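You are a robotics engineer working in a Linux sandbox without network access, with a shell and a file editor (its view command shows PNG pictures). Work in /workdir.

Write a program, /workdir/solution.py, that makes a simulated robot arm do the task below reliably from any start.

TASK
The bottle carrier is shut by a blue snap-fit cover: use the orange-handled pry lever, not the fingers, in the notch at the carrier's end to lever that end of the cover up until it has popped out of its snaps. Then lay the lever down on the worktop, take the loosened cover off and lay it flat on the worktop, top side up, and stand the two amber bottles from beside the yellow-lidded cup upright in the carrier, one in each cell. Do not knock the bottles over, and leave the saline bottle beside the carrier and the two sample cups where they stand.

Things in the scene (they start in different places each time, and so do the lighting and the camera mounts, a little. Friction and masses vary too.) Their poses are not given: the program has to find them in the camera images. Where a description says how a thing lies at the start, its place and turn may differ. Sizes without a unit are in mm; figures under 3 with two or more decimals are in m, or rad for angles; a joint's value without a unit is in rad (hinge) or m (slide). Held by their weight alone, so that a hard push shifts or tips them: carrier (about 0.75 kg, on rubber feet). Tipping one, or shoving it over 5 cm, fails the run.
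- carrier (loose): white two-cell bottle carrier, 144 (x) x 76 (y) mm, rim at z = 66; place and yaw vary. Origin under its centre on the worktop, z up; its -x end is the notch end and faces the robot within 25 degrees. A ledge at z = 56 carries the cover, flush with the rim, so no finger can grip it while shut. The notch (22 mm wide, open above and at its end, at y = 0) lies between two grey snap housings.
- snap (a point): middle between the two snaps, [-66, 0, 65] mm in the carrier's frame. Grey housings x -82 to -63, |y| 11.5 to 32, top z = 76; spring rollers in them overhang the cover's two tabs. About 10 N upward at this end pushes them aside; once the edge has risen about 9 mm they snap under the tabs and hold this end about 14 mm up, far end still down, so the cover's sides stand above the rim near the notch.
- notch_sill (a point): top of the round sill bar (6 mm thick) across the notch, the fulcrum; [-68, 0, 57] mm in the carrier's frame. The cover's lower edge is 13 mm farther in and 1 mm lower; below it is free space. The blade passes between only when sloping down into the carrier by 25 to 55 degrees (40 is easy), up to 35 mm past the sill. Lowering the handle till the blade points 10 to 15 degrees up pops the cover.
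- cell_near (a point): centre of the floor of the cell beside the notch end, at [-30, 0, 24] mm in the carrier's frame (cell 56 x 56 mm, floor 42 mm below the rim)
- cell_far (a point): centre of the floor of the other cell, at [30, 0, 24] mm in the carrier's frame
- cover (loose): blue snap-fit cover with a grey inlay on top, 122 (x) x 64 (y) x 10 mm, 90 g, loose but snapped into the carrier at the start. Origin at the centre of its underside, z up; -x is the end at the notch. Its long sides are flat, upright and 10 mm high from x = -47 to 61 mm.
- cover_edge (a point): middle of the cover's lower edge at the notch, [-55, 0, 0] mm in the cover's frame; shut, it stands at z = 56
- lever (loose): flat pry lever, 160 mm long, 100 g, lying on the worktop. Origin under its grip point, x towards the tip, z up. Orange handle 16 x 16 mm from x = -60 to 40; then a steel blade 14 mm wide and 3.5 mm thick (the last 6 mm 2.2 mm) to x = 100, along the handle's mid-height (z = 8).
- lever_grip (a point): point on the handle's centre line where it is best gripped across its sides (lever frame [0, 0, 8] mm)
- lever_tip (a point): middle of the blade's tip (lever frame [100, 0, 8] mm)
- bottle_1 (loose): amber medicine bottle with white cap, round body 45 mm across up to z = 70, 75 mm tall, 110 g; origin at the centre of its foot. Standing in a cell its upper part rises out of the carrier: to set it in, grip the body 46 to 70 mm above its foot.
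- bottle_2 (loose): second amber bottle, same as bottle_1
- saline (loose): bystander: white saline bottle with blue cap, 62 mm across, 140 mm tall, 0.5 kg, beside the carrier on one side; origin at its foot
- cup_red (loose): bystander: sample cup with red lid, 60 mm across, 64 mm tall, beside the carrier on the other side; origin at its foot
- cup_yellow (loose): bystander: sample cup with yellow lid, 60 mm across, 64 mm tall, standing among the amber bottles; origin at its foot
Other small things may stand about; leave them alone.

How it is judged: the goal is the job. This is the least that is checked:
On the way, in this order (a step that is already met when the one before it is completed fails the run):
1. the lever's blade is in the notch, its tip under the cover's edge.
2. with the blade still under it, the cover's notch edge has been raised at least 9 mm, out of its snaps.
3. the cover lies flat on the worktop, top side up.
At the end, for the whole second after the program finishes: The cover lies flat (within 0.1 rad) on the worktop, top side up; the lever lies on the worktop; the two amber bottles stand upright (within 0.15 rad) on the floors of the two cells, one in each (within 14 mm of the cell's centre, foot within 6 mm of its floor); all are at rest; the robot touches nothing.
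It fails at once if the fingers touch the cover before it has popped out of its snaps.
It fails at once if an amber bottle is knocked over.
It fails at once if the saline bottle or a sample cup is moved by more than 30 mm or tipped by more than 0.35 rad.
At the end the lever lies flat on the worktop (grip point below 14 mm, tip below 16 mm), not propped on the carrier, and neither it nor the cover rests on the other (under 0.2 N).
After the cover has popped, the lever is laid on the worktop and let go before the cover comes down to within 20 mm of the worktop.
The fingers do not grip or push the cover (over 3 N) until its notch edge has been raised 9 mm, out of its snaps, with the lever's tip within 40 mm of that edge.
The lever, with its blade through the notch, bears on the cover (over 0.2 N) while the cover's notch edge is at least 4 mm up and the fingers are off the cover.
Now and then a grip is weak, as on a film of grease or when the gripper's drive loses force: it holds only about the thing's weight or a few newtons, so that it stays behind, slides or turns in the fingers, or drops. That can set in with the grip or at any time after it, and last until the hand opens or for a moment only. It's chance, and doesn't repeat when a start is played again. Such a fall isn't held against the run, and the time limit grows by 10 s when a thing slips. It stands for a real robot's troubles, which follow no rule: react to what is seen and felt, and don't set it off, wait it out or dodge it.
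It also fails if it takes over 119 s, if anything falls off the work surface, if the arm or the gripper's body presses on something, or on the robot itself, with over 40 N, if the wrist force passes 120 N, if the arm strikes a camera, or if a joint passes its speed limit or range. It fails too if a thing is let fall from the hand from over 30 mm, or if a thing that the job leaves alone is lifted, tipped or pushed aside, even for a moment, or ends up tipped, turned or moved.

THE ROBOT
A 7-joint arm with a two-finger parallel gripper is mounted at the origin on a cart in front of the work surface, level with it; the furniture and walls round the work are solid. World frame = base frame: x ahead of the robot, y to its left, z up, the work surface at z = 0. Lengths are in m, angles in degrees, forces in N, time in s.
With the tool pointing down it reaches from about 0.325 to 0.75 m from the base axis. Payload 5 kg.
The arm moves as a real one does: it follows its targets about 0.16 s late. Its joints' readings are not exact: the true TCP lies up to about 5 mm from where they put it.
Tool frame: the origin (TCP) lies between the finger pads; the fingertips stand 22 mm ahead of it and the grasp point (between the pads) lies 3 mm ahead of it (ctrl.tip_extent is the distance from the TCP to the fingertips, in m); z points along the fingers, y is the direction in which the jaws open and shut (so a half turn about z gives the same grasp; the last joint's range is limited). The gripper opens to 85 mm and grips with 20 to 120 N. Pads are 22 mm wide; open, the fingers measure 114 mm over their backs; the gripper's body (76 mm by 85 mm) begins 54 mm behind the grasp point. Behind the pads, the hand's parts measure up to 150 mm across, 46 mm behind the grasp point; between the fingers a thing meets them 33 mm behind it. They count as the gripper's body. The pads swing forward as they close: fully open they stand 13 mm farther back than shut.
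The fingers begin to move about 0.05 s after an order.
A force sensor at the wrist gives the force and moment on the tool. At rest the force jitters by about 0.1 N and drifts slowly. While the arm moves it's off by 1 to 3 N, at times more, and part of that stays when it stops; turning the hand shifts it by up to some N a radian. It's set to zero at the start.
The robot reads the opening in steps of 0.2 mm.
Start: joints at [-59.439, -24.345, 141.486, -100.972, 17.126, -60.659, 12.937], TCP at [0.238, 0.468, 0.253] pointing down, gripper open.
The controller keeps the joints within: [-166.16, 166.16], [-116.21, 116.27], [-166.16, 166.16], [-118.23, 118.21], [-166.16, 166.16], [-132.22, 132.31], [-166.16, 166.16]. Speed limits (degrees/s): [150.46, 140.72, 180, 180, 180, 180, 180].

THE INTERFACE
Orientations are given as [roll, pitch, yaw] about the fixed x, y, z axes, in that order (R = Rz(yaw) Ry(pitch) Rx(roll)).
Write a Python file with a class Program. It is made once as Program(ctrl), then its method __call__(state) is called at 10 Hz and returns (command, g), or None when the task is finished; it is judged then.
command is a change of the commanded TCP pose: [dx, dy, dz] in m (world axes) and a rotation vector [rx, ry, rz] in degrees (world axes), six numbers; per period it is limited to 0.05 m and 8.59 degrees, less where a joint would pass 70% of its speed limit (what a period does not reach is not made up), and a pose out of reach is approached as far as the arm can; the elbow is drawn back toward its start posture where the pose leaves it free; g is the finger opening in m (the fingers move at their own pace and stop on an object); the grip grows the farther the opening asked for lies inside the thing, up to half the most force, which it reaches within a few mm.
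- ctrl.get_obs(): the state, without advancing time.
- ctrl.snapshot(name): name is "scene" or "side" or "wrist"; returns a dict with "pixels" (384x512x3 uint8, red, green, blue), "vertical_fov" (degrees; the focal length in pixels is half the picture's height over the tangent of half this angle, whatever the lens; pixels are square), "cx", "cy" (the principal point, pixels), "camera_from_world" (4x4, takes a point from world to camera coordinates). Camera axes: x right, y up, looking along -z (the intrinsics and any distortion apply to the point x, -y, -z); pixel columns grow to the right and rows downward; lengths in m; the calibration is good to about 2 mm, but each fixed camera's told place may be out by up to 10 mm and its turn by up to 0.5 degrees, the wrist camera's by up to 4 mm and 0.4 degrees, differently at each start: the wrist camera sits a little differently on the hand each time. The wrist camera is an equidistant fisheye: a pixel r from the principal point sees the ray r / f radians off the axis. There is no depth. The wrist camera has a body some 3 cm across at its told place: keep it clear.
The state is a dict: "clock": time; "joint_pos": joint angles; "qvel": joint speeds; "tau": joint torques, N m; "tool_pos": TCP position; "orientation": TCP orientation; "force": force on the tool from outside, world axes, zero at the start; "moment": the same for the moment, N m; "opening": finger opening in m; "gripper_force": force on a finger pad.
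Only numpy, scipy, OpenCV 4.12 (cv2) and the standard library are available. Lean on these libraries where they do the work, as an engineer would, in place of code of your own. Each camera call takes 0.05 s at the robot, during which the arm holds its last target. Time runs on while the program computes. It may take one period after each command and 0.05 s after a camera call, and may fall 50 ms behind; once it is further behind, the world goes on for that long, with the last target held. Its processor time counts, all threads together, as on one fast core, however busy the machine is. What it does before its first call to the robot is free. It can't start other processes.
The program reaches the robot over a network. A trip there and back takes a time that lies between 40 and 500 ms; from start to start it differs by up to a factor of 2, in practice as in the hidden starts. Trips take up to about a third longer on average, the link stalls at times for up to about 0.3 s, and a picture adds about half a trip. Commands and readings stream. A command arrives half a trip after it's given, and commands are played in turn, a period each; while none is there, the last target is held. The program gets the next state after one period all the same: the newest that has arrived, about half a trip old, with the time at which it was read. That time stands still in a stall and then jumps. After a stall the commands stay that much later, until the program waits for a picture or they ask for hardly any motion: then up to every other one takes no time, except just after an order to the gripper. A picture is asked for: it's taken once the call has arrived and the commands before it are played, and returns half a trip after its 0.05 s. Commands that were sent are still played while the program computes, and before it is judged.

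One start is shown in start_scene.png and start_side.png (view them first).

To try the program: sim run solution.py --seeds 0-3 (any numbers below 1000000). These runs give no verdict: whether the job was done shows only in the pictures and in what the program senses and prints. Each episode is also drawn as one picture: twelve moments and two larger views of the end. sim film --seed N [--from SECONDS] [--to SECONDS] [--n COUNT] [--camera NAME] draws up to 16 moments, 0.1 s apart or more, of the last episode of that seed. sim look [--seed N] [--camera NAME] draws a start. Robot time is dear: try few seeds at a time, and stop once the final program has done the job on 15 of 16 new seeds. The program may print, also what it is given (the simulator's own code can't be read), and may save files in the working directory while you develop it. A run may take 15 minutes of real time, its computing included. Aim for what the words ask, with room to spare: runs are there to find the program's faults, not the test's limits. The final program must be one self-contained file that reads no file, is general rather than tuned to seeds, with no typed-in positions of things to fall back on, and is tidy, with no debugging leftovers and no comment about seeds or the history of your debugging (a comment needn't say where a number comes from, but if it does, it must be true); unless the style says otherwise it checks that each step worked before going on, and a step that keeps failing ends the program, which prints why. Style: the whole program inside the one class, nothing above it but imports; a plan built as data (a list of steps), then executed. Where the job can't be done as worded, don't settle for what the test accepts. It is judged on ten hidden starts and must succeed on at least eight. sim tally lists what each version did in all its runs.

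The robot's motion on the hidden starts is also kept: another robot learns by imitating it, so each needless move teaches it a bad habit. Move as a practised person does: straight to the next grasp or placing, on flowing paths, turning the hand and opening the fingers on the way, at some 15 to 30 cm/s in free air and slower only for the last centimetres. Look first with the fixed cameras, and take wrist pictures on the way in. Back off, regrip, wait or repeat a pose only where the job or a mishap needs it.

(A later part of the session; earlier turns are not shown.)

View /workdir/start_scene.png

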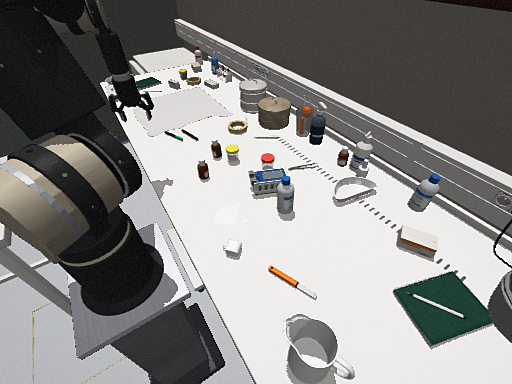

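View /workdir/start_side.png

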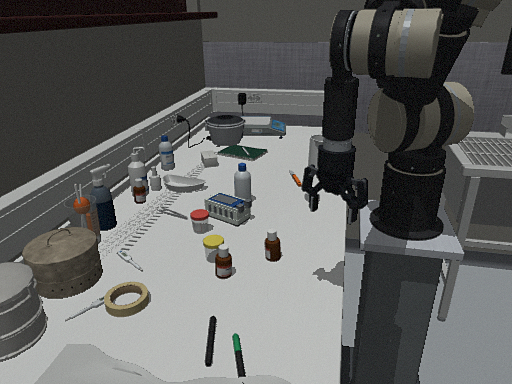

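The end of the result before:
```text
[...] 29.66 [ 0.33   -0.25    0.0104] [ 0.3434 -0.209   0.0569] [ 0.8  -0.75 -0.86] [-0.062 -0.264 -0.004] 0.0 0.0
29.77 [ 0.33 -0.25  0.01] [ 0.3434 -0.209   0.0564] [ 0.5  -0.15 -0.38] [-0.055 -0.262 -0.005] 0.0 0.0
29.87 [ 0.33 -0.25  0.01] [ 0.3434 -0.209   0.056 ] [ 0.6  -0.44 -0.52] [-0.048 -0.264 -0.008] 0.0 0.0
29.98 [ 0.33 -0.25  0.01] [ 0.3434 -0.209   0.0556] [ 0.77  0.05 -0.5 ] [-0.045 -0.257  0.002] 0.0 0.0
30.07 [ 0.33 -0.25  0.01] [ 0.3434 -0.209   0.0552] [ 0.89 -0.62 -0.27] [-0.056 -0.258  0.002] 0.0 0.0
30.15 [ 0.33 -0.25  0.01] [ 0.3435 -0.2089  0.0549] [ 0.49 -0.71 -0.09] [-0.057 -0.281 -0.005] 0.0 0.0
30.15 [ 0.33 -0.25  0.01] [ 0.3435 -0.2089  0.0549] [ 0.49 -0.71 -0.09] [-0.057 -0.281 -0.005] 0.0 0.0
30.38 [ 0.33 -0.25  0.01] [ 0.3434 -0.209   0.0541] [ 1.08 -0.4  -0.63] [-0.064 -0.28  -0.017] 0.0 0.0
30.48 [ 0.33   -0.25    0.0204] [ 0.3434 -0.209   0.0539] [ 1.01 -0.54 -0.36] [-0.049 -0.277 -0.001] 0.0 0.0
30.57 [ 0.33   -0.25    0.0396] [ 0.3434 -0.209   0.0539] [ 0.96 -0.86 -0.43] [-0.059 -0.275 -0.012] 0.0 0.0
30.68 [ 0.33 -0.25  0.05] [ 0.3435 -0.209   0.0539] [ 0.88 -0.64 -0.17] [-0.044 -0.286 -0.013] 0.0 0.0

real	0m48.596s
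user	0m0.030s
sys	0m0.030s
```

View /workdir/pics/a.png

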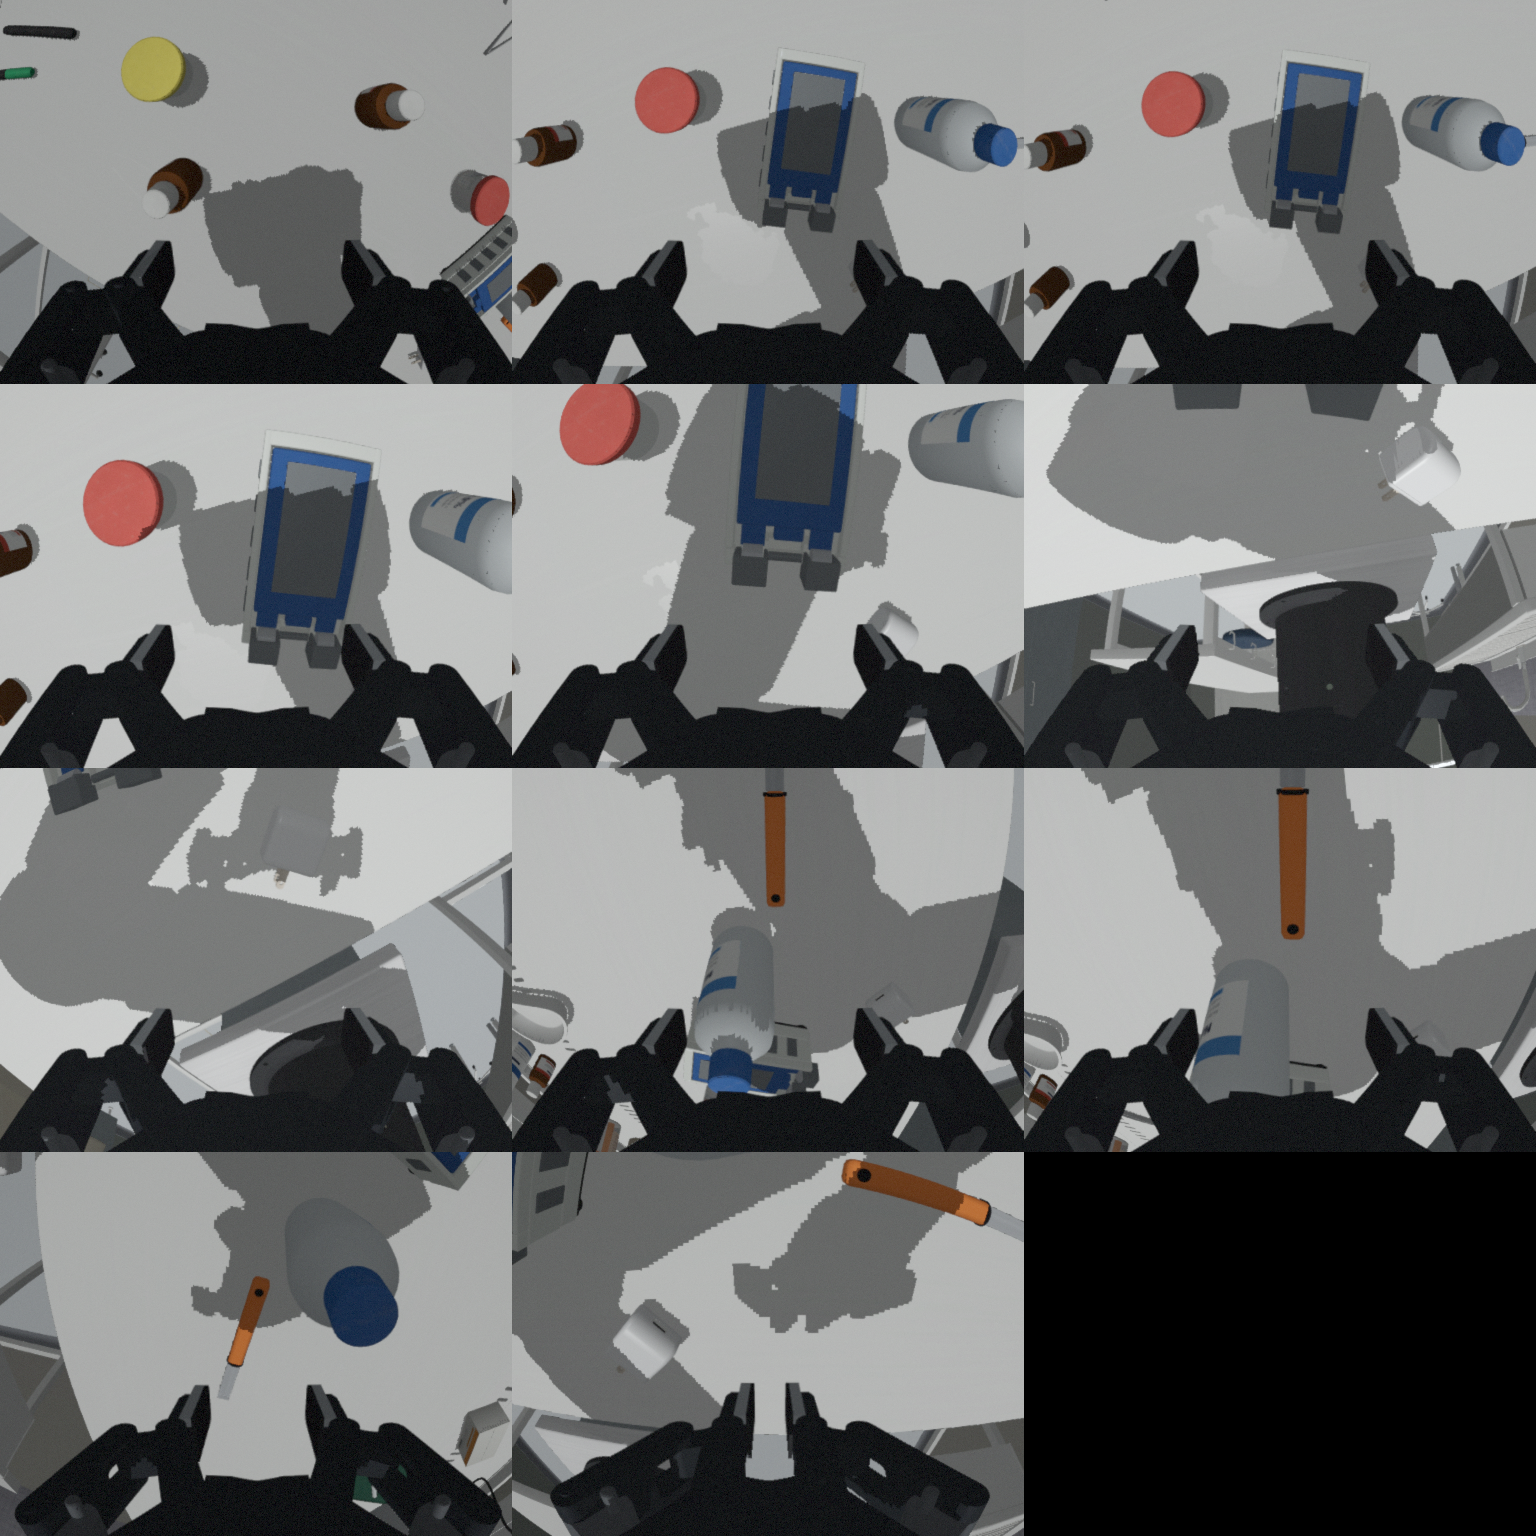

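```bash
cd /workdir; cat > dev/fitk.py <<'E'
import pickle,numpy as np,itertools
from scipy.spatial.transform import Rotation as Ro
from scipy.optimize import least_squares
np.set_printoptions(precision=4,suppress=True,linewidth=200)
log,pics=pickle.load(open('data/p1.pkl','rb'))
Q=np.radians([l[0]['joint_pos'] for l in log]);P=np.array([l[0]['tool_pos'] for l in log]);O=Ro.from_euler('xyz',[l[0]['orientation'] for l in log],degrees=True)
best=[]
for sg in itertools.product([1,-1],repeat=6):
    sg=(1,)+sg
    R=Ro.identity(len(Q));Rs=[]
    for i in range(7):
        R=R*Ro.from_euler('zy'[i%2],Q[:,i]*sg[i]);Rs.append(R.as_matrix())
    E=R.inv()*O;m=E.mean();best.append(((E*m.inv()).magnitude().mean(),sg,m.as_euler('xyz',degrees=True),Rs))
best.sort(key=lambda b:b[0]);print([b[:3] for b in best[:3]])
Rs=best[0][3]
A=np.concatenate([np.tile(np.array([[0],[0],[1]]),(len(Q),1,1))]+[Rs[0][:,:,:2],Rs[1][:,:,[0,2]],Rs[2][:,:,:2],Rs[3][:,:,[0,2]],Rs[4][:,:,:2],Rs[5][:,:,[0,2]],Rs[6][:,:,:2]],2)
x,*_=np.linalg.lstsq(A.reshape(-1,A.shape[2]),P.ravel(),rcond=None);print(x,np.abs(A@x-P).max())
for l in log[::3]: print(round(l[0]['clock'],2),l[0]['joint_pos'].round(1),l[1],l[0]['tool_pos'])
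E
python3 dev/fitk.py
```

View /workdir/pics/film_13_0.png

```text
[(np.float64(4.645174871343878e-16), (1, 1, 1, -1, 1, -1, 1), array([   0.    ,    0.    , -179.9875])), (np.float64(0.3112931170468563), (1, -1, 1, 1, 1, 1, 1), array([  1.1282, -33.7338, 179.6704])), (np.float64(0.4304821479456291), (1, 1, 1, 1, -1, -1, -1), array([-179.0999,   14.5748,  -17.2741]))]
[ 0.3626 -0.      0.1105 -0.      0.4212 -0.     -0.0957  0.      0.3402 -0.     -0.0692 -0.      0.3509 -0.      0.    ] 9.992007221626409e-16
0.0 [ -59.4  -24.3  141.5 -101.    17.1  -60.7   12.9] [0.2397 0.4664 0.2527] [0.2376 0.4681 0.2533]
0.2 [ -59.4  -24.3  141.5 -101.    17.1  -60.7   12.9] [0.2673 0.4445 0.2458] [0.2376 0.4681 0.2533]
0.5 [ -60.6  -24.3  141.  -101.9   17.4  -59.9   12.9] [0.316  0.406  0.2336] [0.2506 0.4579 0.25  ]
0.8 [ -64.9  -24.6  140.  -103.8   18.4  -58.2   12.6] [0.3716 0.362  0.2197] [0.2885 0.4284 0.2411]
1.12 [ -72.9  -26.5  139.5 -104.7   20.5  -56.2   11.5] [0.4203 0.3235 0.2075] [0.3447 0.384  0.2271]
1.4 [ -81.7  -29.4  139.9 -103.7   22.7  -55.1   10.3] [0.4479 0.3017 0.2005] [0.3959 0.342  0.2142]
1.69 [ -89.1  -32.3  140.9 -101.7   24.2  -54.8    9.7] [0.45 0.3  0.2 ] [0.4358 0.309  0.2037]
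2.0 [ -92.   -33.3  141.8 -100.6   24.5  -54.8    9.8] [0.4501 0.2977 0.2   ] [0.4495 0.2995 0.1999]
2.64 [ -92.4  -33.   142.4 -100.5   24.   -54.7   10.4] [0.4521 0.2667 0.2   ] [0.4502 0.3001 0.2002]
2.95 [ -92.7  -32.   141.8 -102.4   23.9  -53.9   11.4] [0.4556 0.2098 0.2   ] [0.4509 0.2828 0.1995]
3.23 [ -93.6  -30.   139.6 -106.4   24.1  -52.4   12.9] [0.46 0.14 0.2 ] [0.4541 0.2423 0.2005]
3.52 [ -95.8  -27.7  136.  -111.2   24.7  -50.8   14.5] [0.4644 0.0702 0.2   ] [0.4583 0.1788 0.2004]
3.85 [-100.6  -26.5  132.2 -114.7   25.7  -49.7   15.2] [0.4679 0.0133 0.2   ] [0.4632 0.1022 0.2002]
4.15 [-106.8  -26.7  130.1 -115.7   26.8  -49.5   15.2] [ 0.4699 -0.0177  0.2   ] [0.4671 0.0377 0.2003]
4.79 [-114.   -27.6  129.6 -115.2   27.7  -49.9   15.2] [ 0.47 -0.02  0.2 ] [ 0.4701 -0.0193  0.2   ]
5.06 [-114.   -27.6  129.6 -115.2   27.8  -49.9   15.2] [ 0.471  -0.02    0.1927] [ 0.4701 -0.0192  0.2   ]
5.71 [-114.2  -27.6  129.8 -115.2   27.9  -49.8   15.1] [ 0.479  -0.02    0.1373] [ 0.4701 -0.0197  0.1996]
6.02 [-119.2  -31.8  136.1 -115.3   31.5  -44.8   13. ] [ 0.48 -0.02  0.13] [ 0.4771 -0.0172  0.164 ]
6.33 [-123.3  -36.1  140.9 -115.3   34.2  -40.9   11.3] [ 0.4706 -0.0169  0.13  ] [ 0.4781 -0.0235  0.1299]
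6.96 [-123.1  -35.9  141.1 -115.5   34.5  -40.5   11.1] [0.42 0.   0.13] [ 0.4791 -0.0193  0.1296]
7.27 [-116.4  -47.   123.  -117.8   55.2  -51.1  -10.3] [0.42 0.   0.13] [ 0.4327 -0.0166  0.1307]
7.91 [-114.6  -60.4  110.7 -118.    68.5  -62.   -24.4] [0.4127 0.001  0.1305] [ 0.4236 -0.0139  0.1286]
8.21 [-115.1  -61.9  111.  -117.8   67.7  -63.2  -23.8] [0.385  0.005  0.1325] [ 0.4131 -0.0196  0.1247]
8.51 [-121.3  -63.1  115.6 -109.4   61.6  -73.6  -19. ] [0.3573 0.009  0.1345] [ 0.3964 -0.0131  0.1269]
8.81 [-131.7  -66.2  126.4  -96.7   54.1  -87.7  -11.8] [0.35  0.01  0.135] [ 0.3664 -0.0117  0.1278]
9.11 [-138.4  -68.   135.7  -89.2   49.5  -95.1   -6.4] [0.35  0.01  0.135] [ 0.3476 -0.0116  0.1287]
9.79 [-140.5  -64.7  141.6  -88.    45.9  -93.9   -1.9] [0.35  0.01  0.133] [ 0.3494 -0.0088  0.1303]
10.11 [-139.5  -61.9  142.3  -91.4   44.9  -89.3   -1.1] [0.35   0.01   0.1284] [ 0.3482 -0.0114  0.1261]
10.41 [-131.5  -51.6  139.5 -105.3   44.6  -73.1   -0.8] [0.35   0.01   0.1234] [ 0.3495 -0.0107  0.1242]
10.71 [-122.3  -57.2  120.9 -115.9   57.4  -74.3  -15.7] [0.35   0.01   0.1203] [ 0.3224 -0.0114  0.1376]
11.01 [-128.5  -89.9   92.9 -117.5   72.  -102.1  -36.7] [0.35 0.01 0.12] [ 0.2919 -0.0453  0.1461]
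11.3 [-138.1 -109.2   72.4 -118.    78.7 -122.6  -48.2] [0.351  0.0062 0.1227] [ 0.2891 -0.0581  0.1428]
11.92 [-138.2 -108.7   71.1 -118.    79.3 -124.5  -49.3] [ 0.3625 -0.0359  0.1534] [ 0.2946 -0.0471  0.1469]
12.22 [-143.2 -106.    72.  -114.    77.8 -125.5  -44.9] [ 0.3762 -0.0861  0.1899] [ 0.2996 -0.0653  0.1611]
12.54 [-155.5  -97.9   76.9 -102.2   74.5 -127.1  -30.1] [ 0.3808 -0.1032  0.1987] [ 0.3132 -0.1199  0.1991]
12.85 [-161.1  -87.3   86.1  -94.9   70.8 -123.8  -15.2] [ 0.3913 -0.1429  0.1819] [ 0.3223 -0.1556  0.2265]
13.15 [-162.8  -80.6   94.8  -93.    69.1 -117.2   -4.9] [ 0.4079 -0.2059  0.1554] [ 0.3301 -0.1766  0.219 ]
13.45 [-166.1  -72.1  103.8  -91.    70.5 -106.8    7.5] [ 0.4232 -0.2643  0.1308] [ 0.366  -0.2106  0.2001]
13.73 [-166.1  -70.9  104.1  -90.5   76.2  -99.2   14.2] [ 0.43 -0.29  0.12] [ 0.4169 -0.2367  0.1797]
14.03 [-166.1  -66.   109.7  -92.3   76.1  -89.8   22.9] [ 0.43 -0.29  0.12] [ 0.4402 -0.2511  0.1672]
14.66 [-166.1  -65.2  110.9  -92.8   75.7  -87.3   25.3] [ 0.43   -0.29    0.0954] [ 0.4433 -0.2564  0.1625]
14.97 [-166.1  -65.8  110.8  -93.1   76.8  -87.3   24.5] [ 0.43 -0.29  0.05] [ 0.4453 -0.2551  0.1583]
15.28 [-166.1  -74.   109.5  -94.9   83.9  -88.1   20. ] [ 0.43 -0.29  0.05] [ 0.443  -0.2516  0.1096]
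15.93 [-166.1  -76.4  109.1  -95.4   86.5  -88.5   18.4] [ 0.43   -0.29    0.0516] [ 0.4445 -0.2499  0.095 ]
16.23 [-166.1  -76.6  109.1  -95.3   86.4  -88.6   18. ] [ 0.43   -0.29    0.0592] [ 0.4434 -0.2496  0.0938]
16.53 [-166.1  -76.4  109.2  -92.7   83.8  -89.6   14. ] [ 0.43  -0.29   0.071] [ 0.4437 -0.2493  0.0995]
16.82 [-166.1  -75.   111.1  -89.2   78.8  -89.6    8.3] [ 0.43  -0.29   0.085] [ 0.4422 -0.2488  0.1062]
17.1 [-165.8  -73.8  112.1  -84.6   72.9  -90.5   -0.9] [ 0.43  -0.29   0.099] [ 0.4416 -0.253   0.1192]
17.43 [-163.4  -73.1  113.   -80.7   65.3  -91.1  -14.9] [ 0.43   -0.29    0.1108] [ 0.4411 -0.2529  0.1339]
17.73 [-160.1  -71.9  113.6  -79.7   59.1  -90.1  -28. ] [ 0.43   -0.29    0.1184] [ 0.4413 -0.2523  0.1475]
18.02 [-156.9  -70.7  113.9  -80.6   54.6  -88.1  -38.3] [ 0.43 -0.29  0.12] [ 0.4422 -0.252   0.1577]
18.32 [-154.6  -68.9  115.2  -82.    51.1  -85.8  -43.8] [ 0.43 -0.29  0.12] [ 0.4427 -0.251   0.1635]
18.62 [-153.5  -67.2  117.2  -83.1   48.4  -83.5  -45.7] [ 0.43 -0.29  0.12] [ 0.4427 -0.2505  0.1637]
18.9 [-150.8  -64.6  119.8  -86.    44.   -79.   -51.4] [ 0.43 -0.29  0.12] [ 0.4429 -0.2499  0.1635]
19.2 [-146.3  -59.8  123.9  -92.    36.9  -70.7  -60.9] [ 0.43 -0.29  0.12] [ 0.443  -0.2497  0.1636]
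19.53 [-140.2  -52.9  128.  -101.7   28.5  -58.6  -73.5] [ 0.43 -0.29  0.12] [ 0.4434 -0.2492  0.1639]
19.83 [-135.1  -46.8  130.2 -111.2   22.4  -47.1  -85.3] [ 0.43 -0.29  0.12] [ 0.444  -0.2484  0.1641]
20.13 [-130.7  -45.2  127.1 -117.6   26.2  -39.  -104.6] [ 0.43 -0.29  0.12] [ 0.4448 -0.243   0.1635]
20.42 [-128.6  -53.8  117.8 -118.    42.6  -38.7 -130.8] [ 0.43 -0.29  0.12] [ 0.4445 -0.2488  0.1636]
21.07 [-128.5  -55.8  114.9 -118.    48.5  -39.6 -139.7] [ 0.4277 -0.2891  0.1184] [ 0.4464 -0.2478  0.1643]
21.38 [-128.6  -56.   114.9 -118.    48.6  -39.8 -139.4] [ 0.4169 -0.2847  0.1108] [ 0.4449 -0.2482  0.1638]
21.71 [-129.   -59.1  114.  -117.6   49.9  -43.2 -133.3] [ 0.3999 -0.278   0.099 ] [ 0.4274 -0.2469  0.1578]
21.99 [-130.3  -64.2  112.7 -115.    52.   -49.5 -122.2] [ 0.38  -0.27   0.085] [ 0.4146 -0.2416  0.1487]
22.15 [-131.6  -67.2  112.  -113.2   53.3  -53.9 -114.5] [ 0.3601 -0.262   0.071 ] [ 0.4053 -0.2378  0.1423]
22.6 [-135.6  -72.7  110.9 -109.4   56.4  -63.4  -96.8] [ 0.3431 -0.2553  0.0592] [ 0.383  -0.229   0.1268]
22.89 [-139.2  -74.9  111.  -107.5   58.8  -69.1  -83.3] [ 0.3323 -0.2509  0.0516] [ 0.3664 -0.2222  0.1153]
23.21 [-143.   -75.5  112.3 -106.8   61.1  -72.8  -70.1] [ 0.33 -0.25  0.05] [ 0.3488 -0.2153  0.1029]
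23.51 [-145.3  -74.9  113.8 -107.1   62.2  -73.7  -62.3] [ 0.33 -0.25  0.05] [ 0.3392 -0.2112  0.0957]
24.06 [-145.7  -72.3  116.4 -106.9   60.7  -72.   -58.5] [ 0.33 -0.25  0.03] [ 0.3434 -0.2082  0.094 ]
24.58 [-145.9  -72.3  117.4 -106.8   60.7  -70.9  -58.2] [ 0.33 -0.25  0.03] [ 0.3444 -0.2095  0.0881]
24.87 [-146.4  -72.7  119.8 -107.    61.1  -68.9  -57.6] [ 0.33   -0.25    0.0296] [ 0.3424 -0.2096  0.0735]
25.18 [-146.4  -71.2  120.9 -107.2   60.1  -67.8  -56.6] [ 0.33   -0.25    0.0284] [ 0.3442 -0.2085  0.0743]
25.48 [-146.6  -70.4  121.9 -107.3   59.2  -66.9  -55.7] [ 0.33   -0.25    0.0272] [ 0.3433 -0.209   0.0731]
25.77 [-146.7  -69.6  122.9 -107.4   58.5  -66.1  -54.8] [ 0.33  -0.25   0.026] [ 0.3435 -0.2089  0.0721]
26.08 [-146.9  -68.9  123.9 -107.5   57.7  -65.2  -54. ] [ 0.33   -0.25    0.0248] [ 0.3434 -0.209   0.0709]
26.38 [-147.   -68.2  124.9 -107.6   57.1  -64.5  -53.3] [ 0.33   -0.25    0.0236] [ 0.3434 -0.209   0.0697]
26.67 [-147.2  -67.6  125.7 -107.7   56.5  -63.8  -52.6] [ 0.33   -0.25    0.0224] [ 0.3434 -0.209   0.0685]
26.92 [-147.3  -67.2  126.4 -107.7   56.   -63.2  -52. ] [ 0.33   -0.25    0.0212] [ 0.3434 -0.209   0.0675]
27.27 [-147.5  -66.5  127.3 -107.8   55.3  -62.5  -51.3] [ 0.33 -0.25  0.02] [ 0.3435 -0.209   0.0661]
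27.58 [-147.7  -66.1  128.  -107.9   54.8  -61.9  -50.7] [ 0.33   -0.25    0.0188] [ 0.3434 -0.209   0.0649]
27.88 [-147.8  -65.6  128.7 -107.9   54.3  -61.4  -50.1] [ 0.33   -0.25    0.0176] [ 0.3434 -0.209   0.0638]
28.18 [-148.   -65.2  129.4 -108.    53.9  -60.8  -49.5] [ 0.33   -0.25    0.0164] [ 0.3434 -0.209   0.0626]
28.42 [-148.1  -65.   129.9 -108.    53.5  -60.4  -49.1] [ 0.33   -0.25    0.0152] [ 0.3434 -0.209   0.0616]
28.78 [-148.3  -64.5  130.7 -108.1   53.   -59.9  -48.5] [ 0.33  -0.25   0.014] [ 0.3434 -0.2089  0.0602]
29.08 [-148.5  -64.3  131.2 -108.1   52.7  -59.5  -48.1] [ 0.33   -0.25    0.0128] [ 0.3434 -0.209   0.0591]
29.38 [-148.6  -63.9  131.8 -108.2   52.3  -59.   -47.6] [ 0.33   -0.25    0.0116] [ 0.3434 -0.209   0.058 ]
29.66 [-148.8  -63.7  132.3 -108.2   51.9  -58.6  -47.2] [ 0.33   -0.25    0.0104] [ 0.3434 -0.209   0.0569]
29.98 [-148.9  -63.4  132.9 -108.2   51.6  -58.2  -46.7] [ 0.33 -0.25  0.01] [ 0.3434 -0.209   0.0556]
30.15 [-149.   -63.3  133.2 -108.3   51.4  -58.   -46.5] [ 0.33 -0.25  0.01] [ 0.3435 -0.2089  0.0549]
30.57 [-149.2  -62.9  133.9 -108.3   50.8  -57.5  -45.9] [ 0.33   -0.25    0.0396] [ 0.3434 -0.209   0.0539]
```

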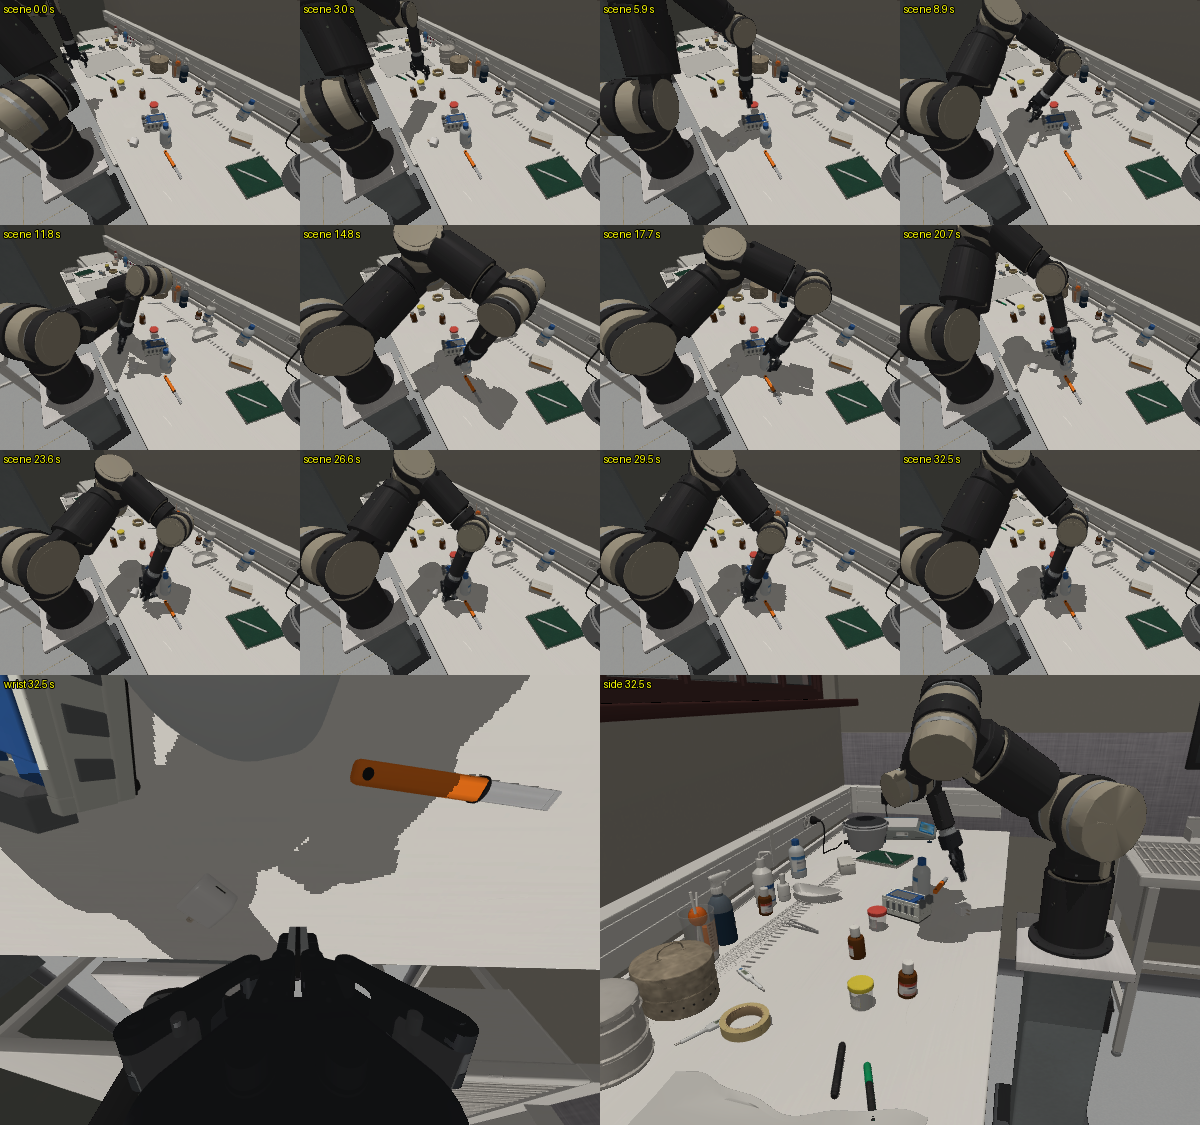

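```bash
cd /workdir; cat > dev/kin.py <<'E'
import numpy as np
from scipy.spatial.transform import Rotation as Ro
SG=np.array([1,1,1,-1,1,-1,1.]);OFF=np.array([[0,.1105,.3626],[0,0,.4212],[0,-.0957,0],[0,0,.3402],[0,-.0692,0],[0,0,.3509],[0,0,0]])
LIM=np.radians([166.16,116.21,166.16,118.21,166.16,132.22,166.16]);VM=np.radians([150.46,140.72,180,180,180,180,180])
Q0=np.radians([-59.439,-24.345,141.486,-100.972,17.126,-60.659,12.937])
def fk(q):
    R=np.eye(3);p=np.zeros(3);ax=[];ps=[]
    for i in range(7):
        c,s=np.cos(q[i]*SG[i]),np.sin(q[i]*SG[i])
        ax.append(R[:,2 if i%2==0 else 1]*SG[i]);ps.append(p)
        R=R@(np.array([[c,-s,0],[s,c,0],[0,0,1]]) if i%2==0 else np.array([[c,0,s],[0,1,0],[-s,0,c]]))
        p=p+R@OFF[i]
    ax=np.array(ax);J=np.vstack([np.cross(ax,p-np.array(ps)).T,ax.T])
    return p,R*[-1,-1,1],J
E
cat > dev/fitik.py <<'E'
import pickle,sys;sys.path.insert(0,'dev')
from kin import *
np.set_printoptions(precision=3,suppress=True,linewidth=200)
log,pics=pickle.load(open('data/p1.pkl','rb'))
Q=np.radians([l[0]['joint_pos'] for l in log]);V=np.radians([l[0]['qvel'] for l in log]);t=[l[0]['clock'] for l in log]
print(fk(Q[50])[0]-log[50][0]['tool_pos'])
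for i in range(1,len(Q)-3,3):
    if t[i+3]-t[i]<.1: continue
    q=(Q[i]+Q[i+3])/2;J=fk(q)[2];n=np.linalg.svd(J)[2][-1];n*=np.sign(n[2])
    print(round(t[i],2),np.degrees(q).round(0),'n',n,'vnull',round(np.degrees(n@(Q[i+3]-Q[i])/(t[i+3]-t[i])),1),'pull',round(np.degrees(n@(Q0-q)),1),'vmax',np.abs(V[i]/VM).max().round(2),log[i][0]['orientation'].round(1))
E
python3 dev/fitik.py
```

```text
[-0. -0.  0.]
0.0 [ -59.  -24.  141. -101.   17.  -61.   13.] n [-0.336  0.243  0.66  -0.012 -0.416  0.029  0.467] vnull 0.0 pull -0.0 vmax 0.0 [-180.     0.    63.1]
0.27 [ -61.  -24.  141. -102.   17.  -60.   13.] n [-0.33   0.248  0.655 -0.016 -0.42   0.032  0.472] vnull 0.1 pull -0.0 vmax 0.01 [-180.    -0.    63.1]
0.62 [ -64.  -25.  140. -103.   18.  -58.   13.] n [-0.314  0.26   0.639 -0.024 -0.432  0.041  0.487] vnull 0.5 pull -0.1 vmax 0.08 [-180.    -0.    59.2]
0.9 [ -71.  -26.  140. -104.   20.  -57.   12.] n [-0.29   0.273  0.616 -0.033 -0.453  0.056  0.503] vnull 0.7 pull -0.2 vmax 0.16 [-179.9   -0.1   52.6]
1.2 [ -80.  -29.  140. -104.   22.  -55.   11.] n [-0.268  0.28   0.596 -0.039 -0.476  0.074  0.511] vnull 1.3 pull -0.1 vmax 0.21 [-180.     0.    43.9]
1.5 [ -88.  -32.  141. -102.   24.  -55.   10.] n [-0.257  0.279  0.586 -0.041 -0.492  0.087  0.511] vnull 2.4 pull -0.4 vmax 0.18 [179.9   0.   35.9]
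1.8 [ -92.  -33.  142. -101.   24.  -55.   10.] n [-0.259  0.273  0.586 -0.039 -0.498  0.09   0.507] vnull 2.4 pull -1.7 vmax 0.08 [179.8   0.1  30.7]
2.45 [ -92.  -33.  142. -101.   24.  -55.   10.] n [-0.264  0.268  0.588 -0.037 -0.498  0.087  0.505] vnull 0.9 pull -2.8 vmax 0.0 [-180.   -0.   30.]
2.75 [ -93.  -32.  142. -102.   24.  -54.   11.] n [-0.262  0.272  0.584 -0.039 -0.495  0.087  0.511] vnull 2.3 pull -3.2 vmax 0.03 [180.   -0.   29.7]
3.05 [ -94.  -30.  140. -106.   24.  -53.   13.] n [-0.249  0.286  0.571 -0.048 -0.492  0.09   0.528] vnull 1.5 pull -3.3 vmax 0.07 [180.   -0.   25.9]
3.35 [ -96.  -28.  136. -111.   25.  -51.   14.] n [-0.219  0.31   0.543 -0.062 -0.494  0.097  0.552] vnull 0.0 pull -2.6 vmax 0.09 [-180.    -0.    18.4]
3.65 [-100.  -27.  133. -114.   26.  -50.   15.] n [-0.177  0.336  0.508 -0.077 -0.501  0.107  0.574] vnull -2.0 pull -1.1 vmax 0.09 [-180.    -0.     8.8]
3.95 [-106.  -27.  131. -116.   27.  -50.   15.] n [-0.144  0.354  0.48  -0.086 -0.509  0.118  0.586] vnull -1.4 pull 0.3 vmax 0.14 [-180.   -0.   -1.]
4.23 [-111.  -27.  130. -115.   27.  -50.   15.] n [-0.132  0.36   0.471 -0.089 -0.512  0.125  0.587] vnull -0.2 pull 1.0 vmax 0.13 [-180.    -0.1   -9. ]
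4.88 [-114.  -28.  130. -115.   28.  -50.   15.] n [-0.13   0.361  0.471 -0.089 -0.513  0.129  0.586] vnull 0.0 pull 1.1 vmax 0.0 [180.   -0.  -14.9]
5.52 [-115.  -28.  130. -115.   28.  -49.   15.] n [-0.135  0.356  0.473 -0.088 -0.513  0.131  0.585] vnull -0.3 pull 0.9 vmax 0.0 [180.  -0. -15.]
5.82 [-118.  -31.  135. -115.   31.  -46.   13.] n [-0.163  0.324  0.48  -0.08  -0.522  0.144  0.582] vnull 0.0 pull -0.6 vmax 0.09 [-179.6   -0.2  -14.9]
6.12 [-122.  -35.  140. -115.   34.  -42.   12.] n [-0.181  0.291  0.475 -0.073 -0.536  0.157  0.583] vnull -0.0 pull -2.0 vmax 0.14 [179.8   0.1 -15. ]
6.77 [-123.  -36.  140. -116.   36.  -41.   10.] n [-0.174  0.291  0.468 -0.073 -0.538  0.171  0.585] vnull -14.7 pull 0.4 vmax 0.01 [-179.9   -0.1  -14.9]
7.07 [-118.  -46.  127. -117.   50.  -49.   -5.] n [-0.068  0.401  0.43  -0.079 -0.496  0.303  0.552] vnull -173.8 pull 32.1 vmax 0.33 [-179.5    0.5  -14.9]
7.36 [-115.  -59.  113. -118.   66.  -60.  -21.] n [ 0.033  0.492  0.409 -0.066 -0.414  0.469  0.441] vnull -18.5 pull 63.8 vmax 0.63 [178.1   3.3 -17.4]
8.01 [-115.  -62.  111. -117.   67.  -64.  -24.] n [ 0.042  0.505  0.415 -0.062 -0.394  0.489  0.415] vnull -0.3 pull 69.2 vmax 0.06 [178.6   2.8 -16.6]
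8.31 [-120.  -63.  115. -111.   63.  -72.  -20.] n [-0.     0.501  0.454 -0.058 -0.396  0.448  0.427] vnull 3.0 pull 67.8 vmax 0.16 [178.2   6.8 -16.9]
8.61 [-130.  -66.  124.  -99.   56.  -85.  -13.] n [-0.089  0.472  0.529 -0.039 -0.391  0.367  0.448] vnull 20.9 pull 58.0 vmax 0.27 [177.8  22.3 -17. ]
8.91 [-137.  -67.  134.  -91.   50.  -93.   -8.] n [-0.166  0.428  0.582 -0.013 -0.38   0.295  0.468] vnull 23.1 pull 42.1 vmax 0.19 [176.9  40.5 -17.8]
9.2 [-140.  -66.  139.  -88.   47.  -94.   -4.] n [-0.209  0.394  0.605  0.002 -0.379  0.253  0.477] vnull 10.6 pull 28.7 vmax 0.08 [175.9  47.8 -18.6]
9.91 [-139.  -62.  142.  -91.   45.  -90.   -1.] n [-0.228  0.379  0.606  0.004 -0.384  0.235  0.484] vnull 14.4 pull 20.2 vmax 0.05 [176.1  47.6 -17.9]
10.2 [-133.  -54.  140. -103.   45.  -77.   -2.] n [-0.212  0.394  0.572 -0.015 -0.395  0.249  0.504] vnull 9.4 pull 19.6 vmax 0.25 [176.5  41.5 -17.8]
10.5 [-125.  -58.  124. -114.   54.  -75.  -13.] n [-0.069  0.498  0.475 -0.048 -0.36   0.365  0.506] vnull -143.3 pull 51.5 vmax 0.3 [178.2  25.9 -16.7]
10.81 [-128.  -84.   98. -117.   69.  -97.  -33.] n [ 0.143  0.552  0.432 -0.056 -0.218  0.542  0.379] vnull -191.9 pull 108.8 vmax 0.83 [174.7  25.1 -26. ]
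11.1 [-135. -103.   77. -118.   77. -118.  -46.] n [ 0.286  0.463  0.509 -0.079 -0.124  0.597  0.258] vnull -34.1 pull 146.5 vmax 0.62 [173.2  20.9 -33.5]
11.75 [-139. -108.   71. -118.   79. -125.  -49.] n [ 0.327  0.418  0.541 -0.091 -0.107  0.596  0.223] vnull -1.4 pull 156.0 vmax 0.05 [175.1  18.4 -32.1]
12.05 [-144. -106.   72. -114.   78. -126.  -44.] n [ 0.317  0.425  0.54  -0.091 -0.133  0.586  0.242] vnull 3.1 pull 157.5 vmax 0.08 [174.3  18.9 -34. ]
12.35 [-153.  -99.   77. -104.   75. -126.  -32.] n [ 0.277  0.448  0.533 -0.089 -0.196  0.558  0.283] vnull 31.2 pull 154.3 vmax 0.28 [173.8  23.8 -45.7]
12.65 [-160.  -89.   85.  -96.   71. -124.  -18.] n [ 0.217  0.479  0.525 -0.083 -0.254  0.522  0.323] vnull 50.4 pull 140.1 vmax 0.3 [171.1  30.4 -63.1]
12.95 [-163.  -82.   94.  -93.   69. -118.   -6.] n [ 0.148  0.5    0.521 -0.072 -0.3    0.496  0.339] vnull 52.3 pull 120.2 vmax 0.17 [169.9  32.7 -70.8]
13.24 [-165.  -75.  101.  -91.   71. -109.    5.] n [ 0.086  0.498  0.526 -0.061 -0.358  0.49   0.31 ] vnull 43.2 pull 101.8 vmax 0.28 [169.1  32.5 -79.1]
13.54 [-166.  -70.  105.  -91.   75. -100.   14.] n [ 0.05   0.484  0.528 -0.052 -0.404  0.501  0.261] vnull 21.4 pull 90.4 vmax 0.14 [177.   27.4 -82.6]
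13.85 [-166.  -67.  108.  -92.   76.  -92.   21.] n [ 0.021  0.476  0.527 -0.044 -0.421  0.505  0.247] vnull 37.7 pull 79.5 vmax 0.2 [-179.1   21.9  -89.7]
14.12 [-166.  -65.  111.  -93.   76.  -88.   25.] n [ 0.     0.472  0.528 -0.041 -0.425  0.501  0.257] vnull 1.9 pull 71.4 vmax 0.06 [-177.2   21.2  -95.6]
14.78 [-166.  -66.  111.  -93.   77.  -87.   24.] n [-0.001  0.472  0.527 -0.038 -0.423  0.508  0.246] vnull -11.2 pull 72.5 vmax 0.0 [-177.7   20.5  -96.8]
15.07 [-166.  -72.  110.  -94.   82.  -88.   21.] n [-0.001  0.476  0.524 -0.031 -0.414  0.533  0.205] vnull -29.2 pull 79.1 vmax 0.18 [-177.1   20.6  -96.5]
15.38 [-166.  -76.  109.  -95.   86.  -88.   19.] n [-0.001  0.479  0.522 -0.025 -0.407  0.551  0.17 ] vnull -1.3 pull 84.1 vmax 0.11 [-178.6   19.9  -97.2]
16.03 [-166.  -77.  109.  -95.   86.  -89.   18.] n [-0.001  0.478  0.523 -0.025 -0.408  0.551  0.168] vnull -0.5 pull 84.7 vmax 0.01 [-177.7   20.1  -96.8]
16.33 [-166.  -76.  109.  -93.   84.  -89.   15.] n [ 0.     0.473  0.528 -0.028 -0.418  0.538  0.181] vnull 0.2 pull 85.1 vmax 0.06 [-177.7   20.2  -94.7]
16.61 [-166.  -75.  110.  -90.   80.  -90.    9.] n [-0.004  0.461  0.541 -0.035 -0.438  0.506  0.216] vnull 10.1 pull 83.2 vmax 0.08 [-177.6   20.   -86.5]
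16.93 [-166.  -74.  112.  -85.   73.  -90.   -0.] n [-0.009  0.446  0.555 -0.044 -0.46   0.46   0.259] vnull 0.4 pull 81.2 vmax 0.18 [-177.5   20.1  -72.7]
17.23 [-164.  -73.  113.  -81.   67.  -91.  -12.] n [-0.006  0.435  0.566 -0.055 -0.477  0.415  0.296] vnull -0.3 pull 81.6 vmax 0.23 [-177.7   20.   -54.9]
17.52 [-161.  -72.  113.  -80.   61.  -90.  -25.] n [-0.004  0.43   0.569 -0.065 -0.486  0.377  0.329] vnull -0.2 pull 82.4 vmax 0.24 [-177.6   20.1  -35.7]
17.8 [-158.  -71.  114.  -80.   56.  -88.  -36.] n [-0.002  0.43   0.564 -0.073 -0.492  0.348  0.359] vnull 1.8 pull 82.9 vmax 0.22 [-177.6   20.   -18.7]
18.12 [-155.  -69.  115.  -82.   52.  -86.  -43.] n [-0.008  0.431  0.557 -0.076 -0.495  0.325  0.384] vnull 8.7 pull 81.6 vmax 0.12 [-177.7   20.1   -4.6]
18.43 [-153.  -67.  117.  -83.   49.  -84.  -46.] n [-0.02   0.43   0.552 -0.077 -0.498  0.303  0.405] vnull 11.4 pull 77.9 vmax 0.04 [-177.6   20.1    0.9]
18.73 [-151.  -65.  120.  -86.   44.  -79.  -51.] n [-0.039  0.426  0.541 -0.078 -0.505  0.271  0.436] vnull 16.3 pull 73.1 vmax 0.11 [-177.7   20.2    6.9]
19.02 [-147.  -60.  124.  -92.   37.  -71.  -60.] n [-0.064  0.416  0.516 -0.081 -0.519  0.22   0.482] vnull 18.8 pull 67.4 vmax 0.17 [-177.7   20.2   19.7]
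19.33 [-141.  -54.  127. -100.   30.  -60.  -72.] n [-0.086  0.395  0.476 -0.089 -0.54   0.157  0.535] vnull 13.3 pull 63.5 vmax 0.21 [-177.7   20.1   38.3]
19.63 [-136.  -48.  130. -110.   24.  -49.  -83.] n [-0.091  0.364  0.42  -0.1   -0.566  0.105  0.584] vnull 0.8 pull 64.4 vmax 0.22 [-177.7   20.    58.4]
19.93 [-132.  -47.  127. -116.   27.  -41. -102.] n [-0.049  0.345  0.355 -0.117 -0.588  0.134  0.613] vnull -83.7 pull 81.2 vmax 0.26 [-177.7   19.9   77.6]
20.23 [-129.  -52.  120. -118.   39.  -39. -126.] n [ 0.009  0.355  0.326 -0.121 -0.582  0.23   0.601] vnull -86.6 pull 106.8 vmax 0.56 [-177.9   19.    92.2]
20.53 [-129.  -56.  115. -118.   47.  -39. -138.] n [ 0.034  0.372  0.332 -0.114 -0.566  0.292  0.576] vnull -5.7 pull 118.6 vmax 0.18 [-177.3   20.5  100.1]
21.2 [-129.  -56.  115. -118.   49.  -40. -139.] n [ 0.037  0.379  0.336 -0.112 -0.56   0.304  0.569] vnull 0.3 pull 119.6 vmax 0.0 [-177.8   20.1  101.1]
21.51 [-129.  -59.  114. -117.   50.  -43. -134.] n [ 0.039  0.395  0.348 -0.109 -0.547  0.317  0.557] vnull -0.1 pull 118.1 vmax 0.09 [-177.7   19.9   98.7]
21.8 [-130.  -64.  113. -115.   52.  -49. -123.] n [ 0.041  0.425  0.375 -0.101 -0.52   0.345  0.527] vnull -0.6 pull 114.7 vmax 0.2 [-177.2   20.    89.2]
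22.11 [-133.  -69.  112. -112.   54.  -57. -110.] n [ 0.042  0.453  0.407 -0.091 -0.488  0.376  0.489] vnull -1.0 pull 110.9 vmax 0.28 [-177.2   20.3   72.8]
22.39 [-135.  -72.  111. -110.   56.  -63.  -97.] n [ 0.04   0.471  0.43  -0.084 -0.462  0.399  0.46 ] vnull 1.7 pull 107.9 vmax 0.19 [-177.3   20.5   55. ]
22.71 [-139.  -74.  111. -108.   58.  -68.  -85.] n [ 0.034  0.482  0.447 -0.076 -0.441  0.417  0.438] vnull 6.4 pull 104.3 vmax 0.26 [-177.5   20.3   42. ]
22.99 [-142.  -75.  112. -107.   61.  -72.  -73.] n [ 0.023  0.49   0.458 -0.068 -0.423  0.433  0.422] vnull 11.0 pull 99.5 vmax 0.24 [-177.7   20.6   24.3]
23.28 [-145.  -75.  113. -107.   62.  -73.  -64.] n [ 0.009  0.494  0.464 -0.062 -0.412  0.441  0.415] vnull 10.9 pull 94.6 vmax 0.17 [-177.8   20.5    9.6]
23.59 [-146.  -73.  115. -107.   61.  -73.  -60.] n [-0.005  0.49   0.466 -0.06  -0.416  0.434  0.422] vnull 6.2 pull 89.7 vmax 0.06 [-177.7   20.5    1.4]
24.38 [-146.  -72.  118. -107.   61.  -71.  -58.] n [-0.022  0.482  0.468 -0.059 -0.425  0.425  0.429] vnull 4.6 pull 85.5 vmax 0.0 [-177.6   20.1    0.9]
24.68 [-146.  -72.  119. -107.   61.  -69.  -58.] n [-0.035  0.476  0.468 -0.057 -0.431  0.421  0.431] vnull 7.1 pull 82.9 vmax 0.06 [-177.6   20.1    1. ]
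24.96 [-146.  -72.  121. -107.   60.  -68.  -57.] n [-0.043  0.471  0.469 -0.056 -0.437  0.413  0.438] vnull 7.7 pull 80.4 vmax 0.04 [-177.7   20.1    0.8]
25.27 [-147.  -71.  122. -107.   59.  -67.  -56.] n [-0.05   0.466  0.469 -0.056 -0.442  0.404  0.446] vnull 6.7 pull 78.0 vmax 0.02 [-177.6   20.     0.9]
25.58 [-147.  -70.  123. -107.   59.  -66.  -55.] n [-0.057  0.461  0.469 -0.057 -0.446  0.395  0.453] vnull 6.4 pull 75.9 vmax 0.02 [-177.6   20.1    0.9]
25.87 [-147.  -69.  124. -107.   58.  -65.  -54.] n [-0.063  0.457  0.469 -0.057 -0.451  0.387  0.459] vnull 5.9 pull 73.9 vmax 0.02 [-177.6   20.1    0.9]
26.16 [-147.  -68.  125. -108.   57.  -65.  -53.] n [-0.069  0.452  0.47  -0.057 -0.455  0.38   0.465] vnull 5.5 pull 72.0 vmax 0.02 [-177.6   20.1    0.9]
26.48 [-147.  -68.  126. -108.   57.  -64.  -53.] n [-0.075  0.448  0.47  -0.057 -0.459  0.372  0.47 ] vnull 5.2 pull 70.1 vmax 0.02 [-177.6   20.1    0.9]
26.77 [-147.  -67.  126. -108.   56.  -63.  -52.] n [-0.079  0.444  0.47  -0.057 -0.461  0.367  0.474] vnull 4.9 pull 68.8 vmax 0.02 [-177.6   20.1    0.9]
26.92 [-147.  -67.  127. -108.   56.  -63.  -52.] n [-0.084  0.44   0.471 -0.057 -0.464  0.361  0.478] vnull 4.5 pull 67.2 vmax 0.01 [-177.6   20.1    0.9]
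27.38 [-148.  -66.  128. -108.   55.  -62.  -51.] n [-0.09   0.435  0.471 -0.056 -0.468  0.354  0.483] vnull 4.2 pull 65.3 vmax 0.01 [-177.6   20.1    0.9]
27.68 [-148.  -66.  129. -108.   54.  -61.  -50.] n [-0.094  0.431  0.471 -0.056 -0.471  0.348  0.487] vnull 4.1 pull 63.8 vmax 0.01 [-177.6   20.1    0.9]
27.98 [-148.  -65.  129. -108.   54.  -61.  -50.] n [-0.098  0.427  0.472 -0.056 -0.474  0.343  0.49 ] vnull 3.9 pull 62.4 vmax 0.01 [-177.6   20.1    0.9]
28.27 [-148.  -65.  130. -108.   54.  -61.  -49.] n [-0.101  0.424  0.472 -0.056 -0.476  0.339  0.493] vnull 3.8 pull 61.4 vmax 0.01 [-177.6   20.1    0.9]
28.42 [-148.  -65.  130. -108.   53.  -60.  -49.] n [-0.105  0.421  0.472 -0.056 -0.478  0.334  0.496] vnull 3.4 pull 60.1 vmax 0.01 [-177.6   20.1    0.9]
28.88 [-148.  -64.  131. -108.   53.  -60.  -48.] n [-0.11   0.417  0.473 -0.056 -0.481  0.328  0.499] vnull 3.1 pull 58.6 vmax 0.01 [-177.6   20.1    0.9]
29.18 [-149.  -64.  132. -108.   52.  -59.  -48.] n [-0.113  0.413  0.473 -0.056 -0.483  0.324  0.502] vnull 3.3 pull 57.4 vmax 0.01 [-177.6   20.1    0.9]
29.48 [-149.  -64.  132. -108.   52.  -59.  -47.] n [-0.117  0.41   0.473 -0.056 -0.485  0.32   0.504] vnull 3.1 pull 56.3 vmax 0.01 [-177.6   20.1    0.9]
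29.77 [-149.  -63.  133. -108.   52.  -58.  -47.] n [-0.12   0.406  0.473 -0.055 -0.487  0.315  0.506] vnull 3.0 pull 55.2 vmax 0.01 [-177.6   20.1    0.9]
30.07 [-149.  -63.  133. -108.   51.  -58.  -46.] n [-0.123  0.403  0.474 -0.055 -0.489  0.311  0.509] vnull 2.9 pull 54.1 vmax 0.01 [-177.6   20.1    0.9]
30.38 [-149.  -63.  134. -108.   51.  -58.  -46.] n [-0.126  0.4    0.474 -0.055 -0.491  0.307  0.511] vnull 2.8 pull 53.1 vmax 0.01 [-177.6   20.1    0.9]
```

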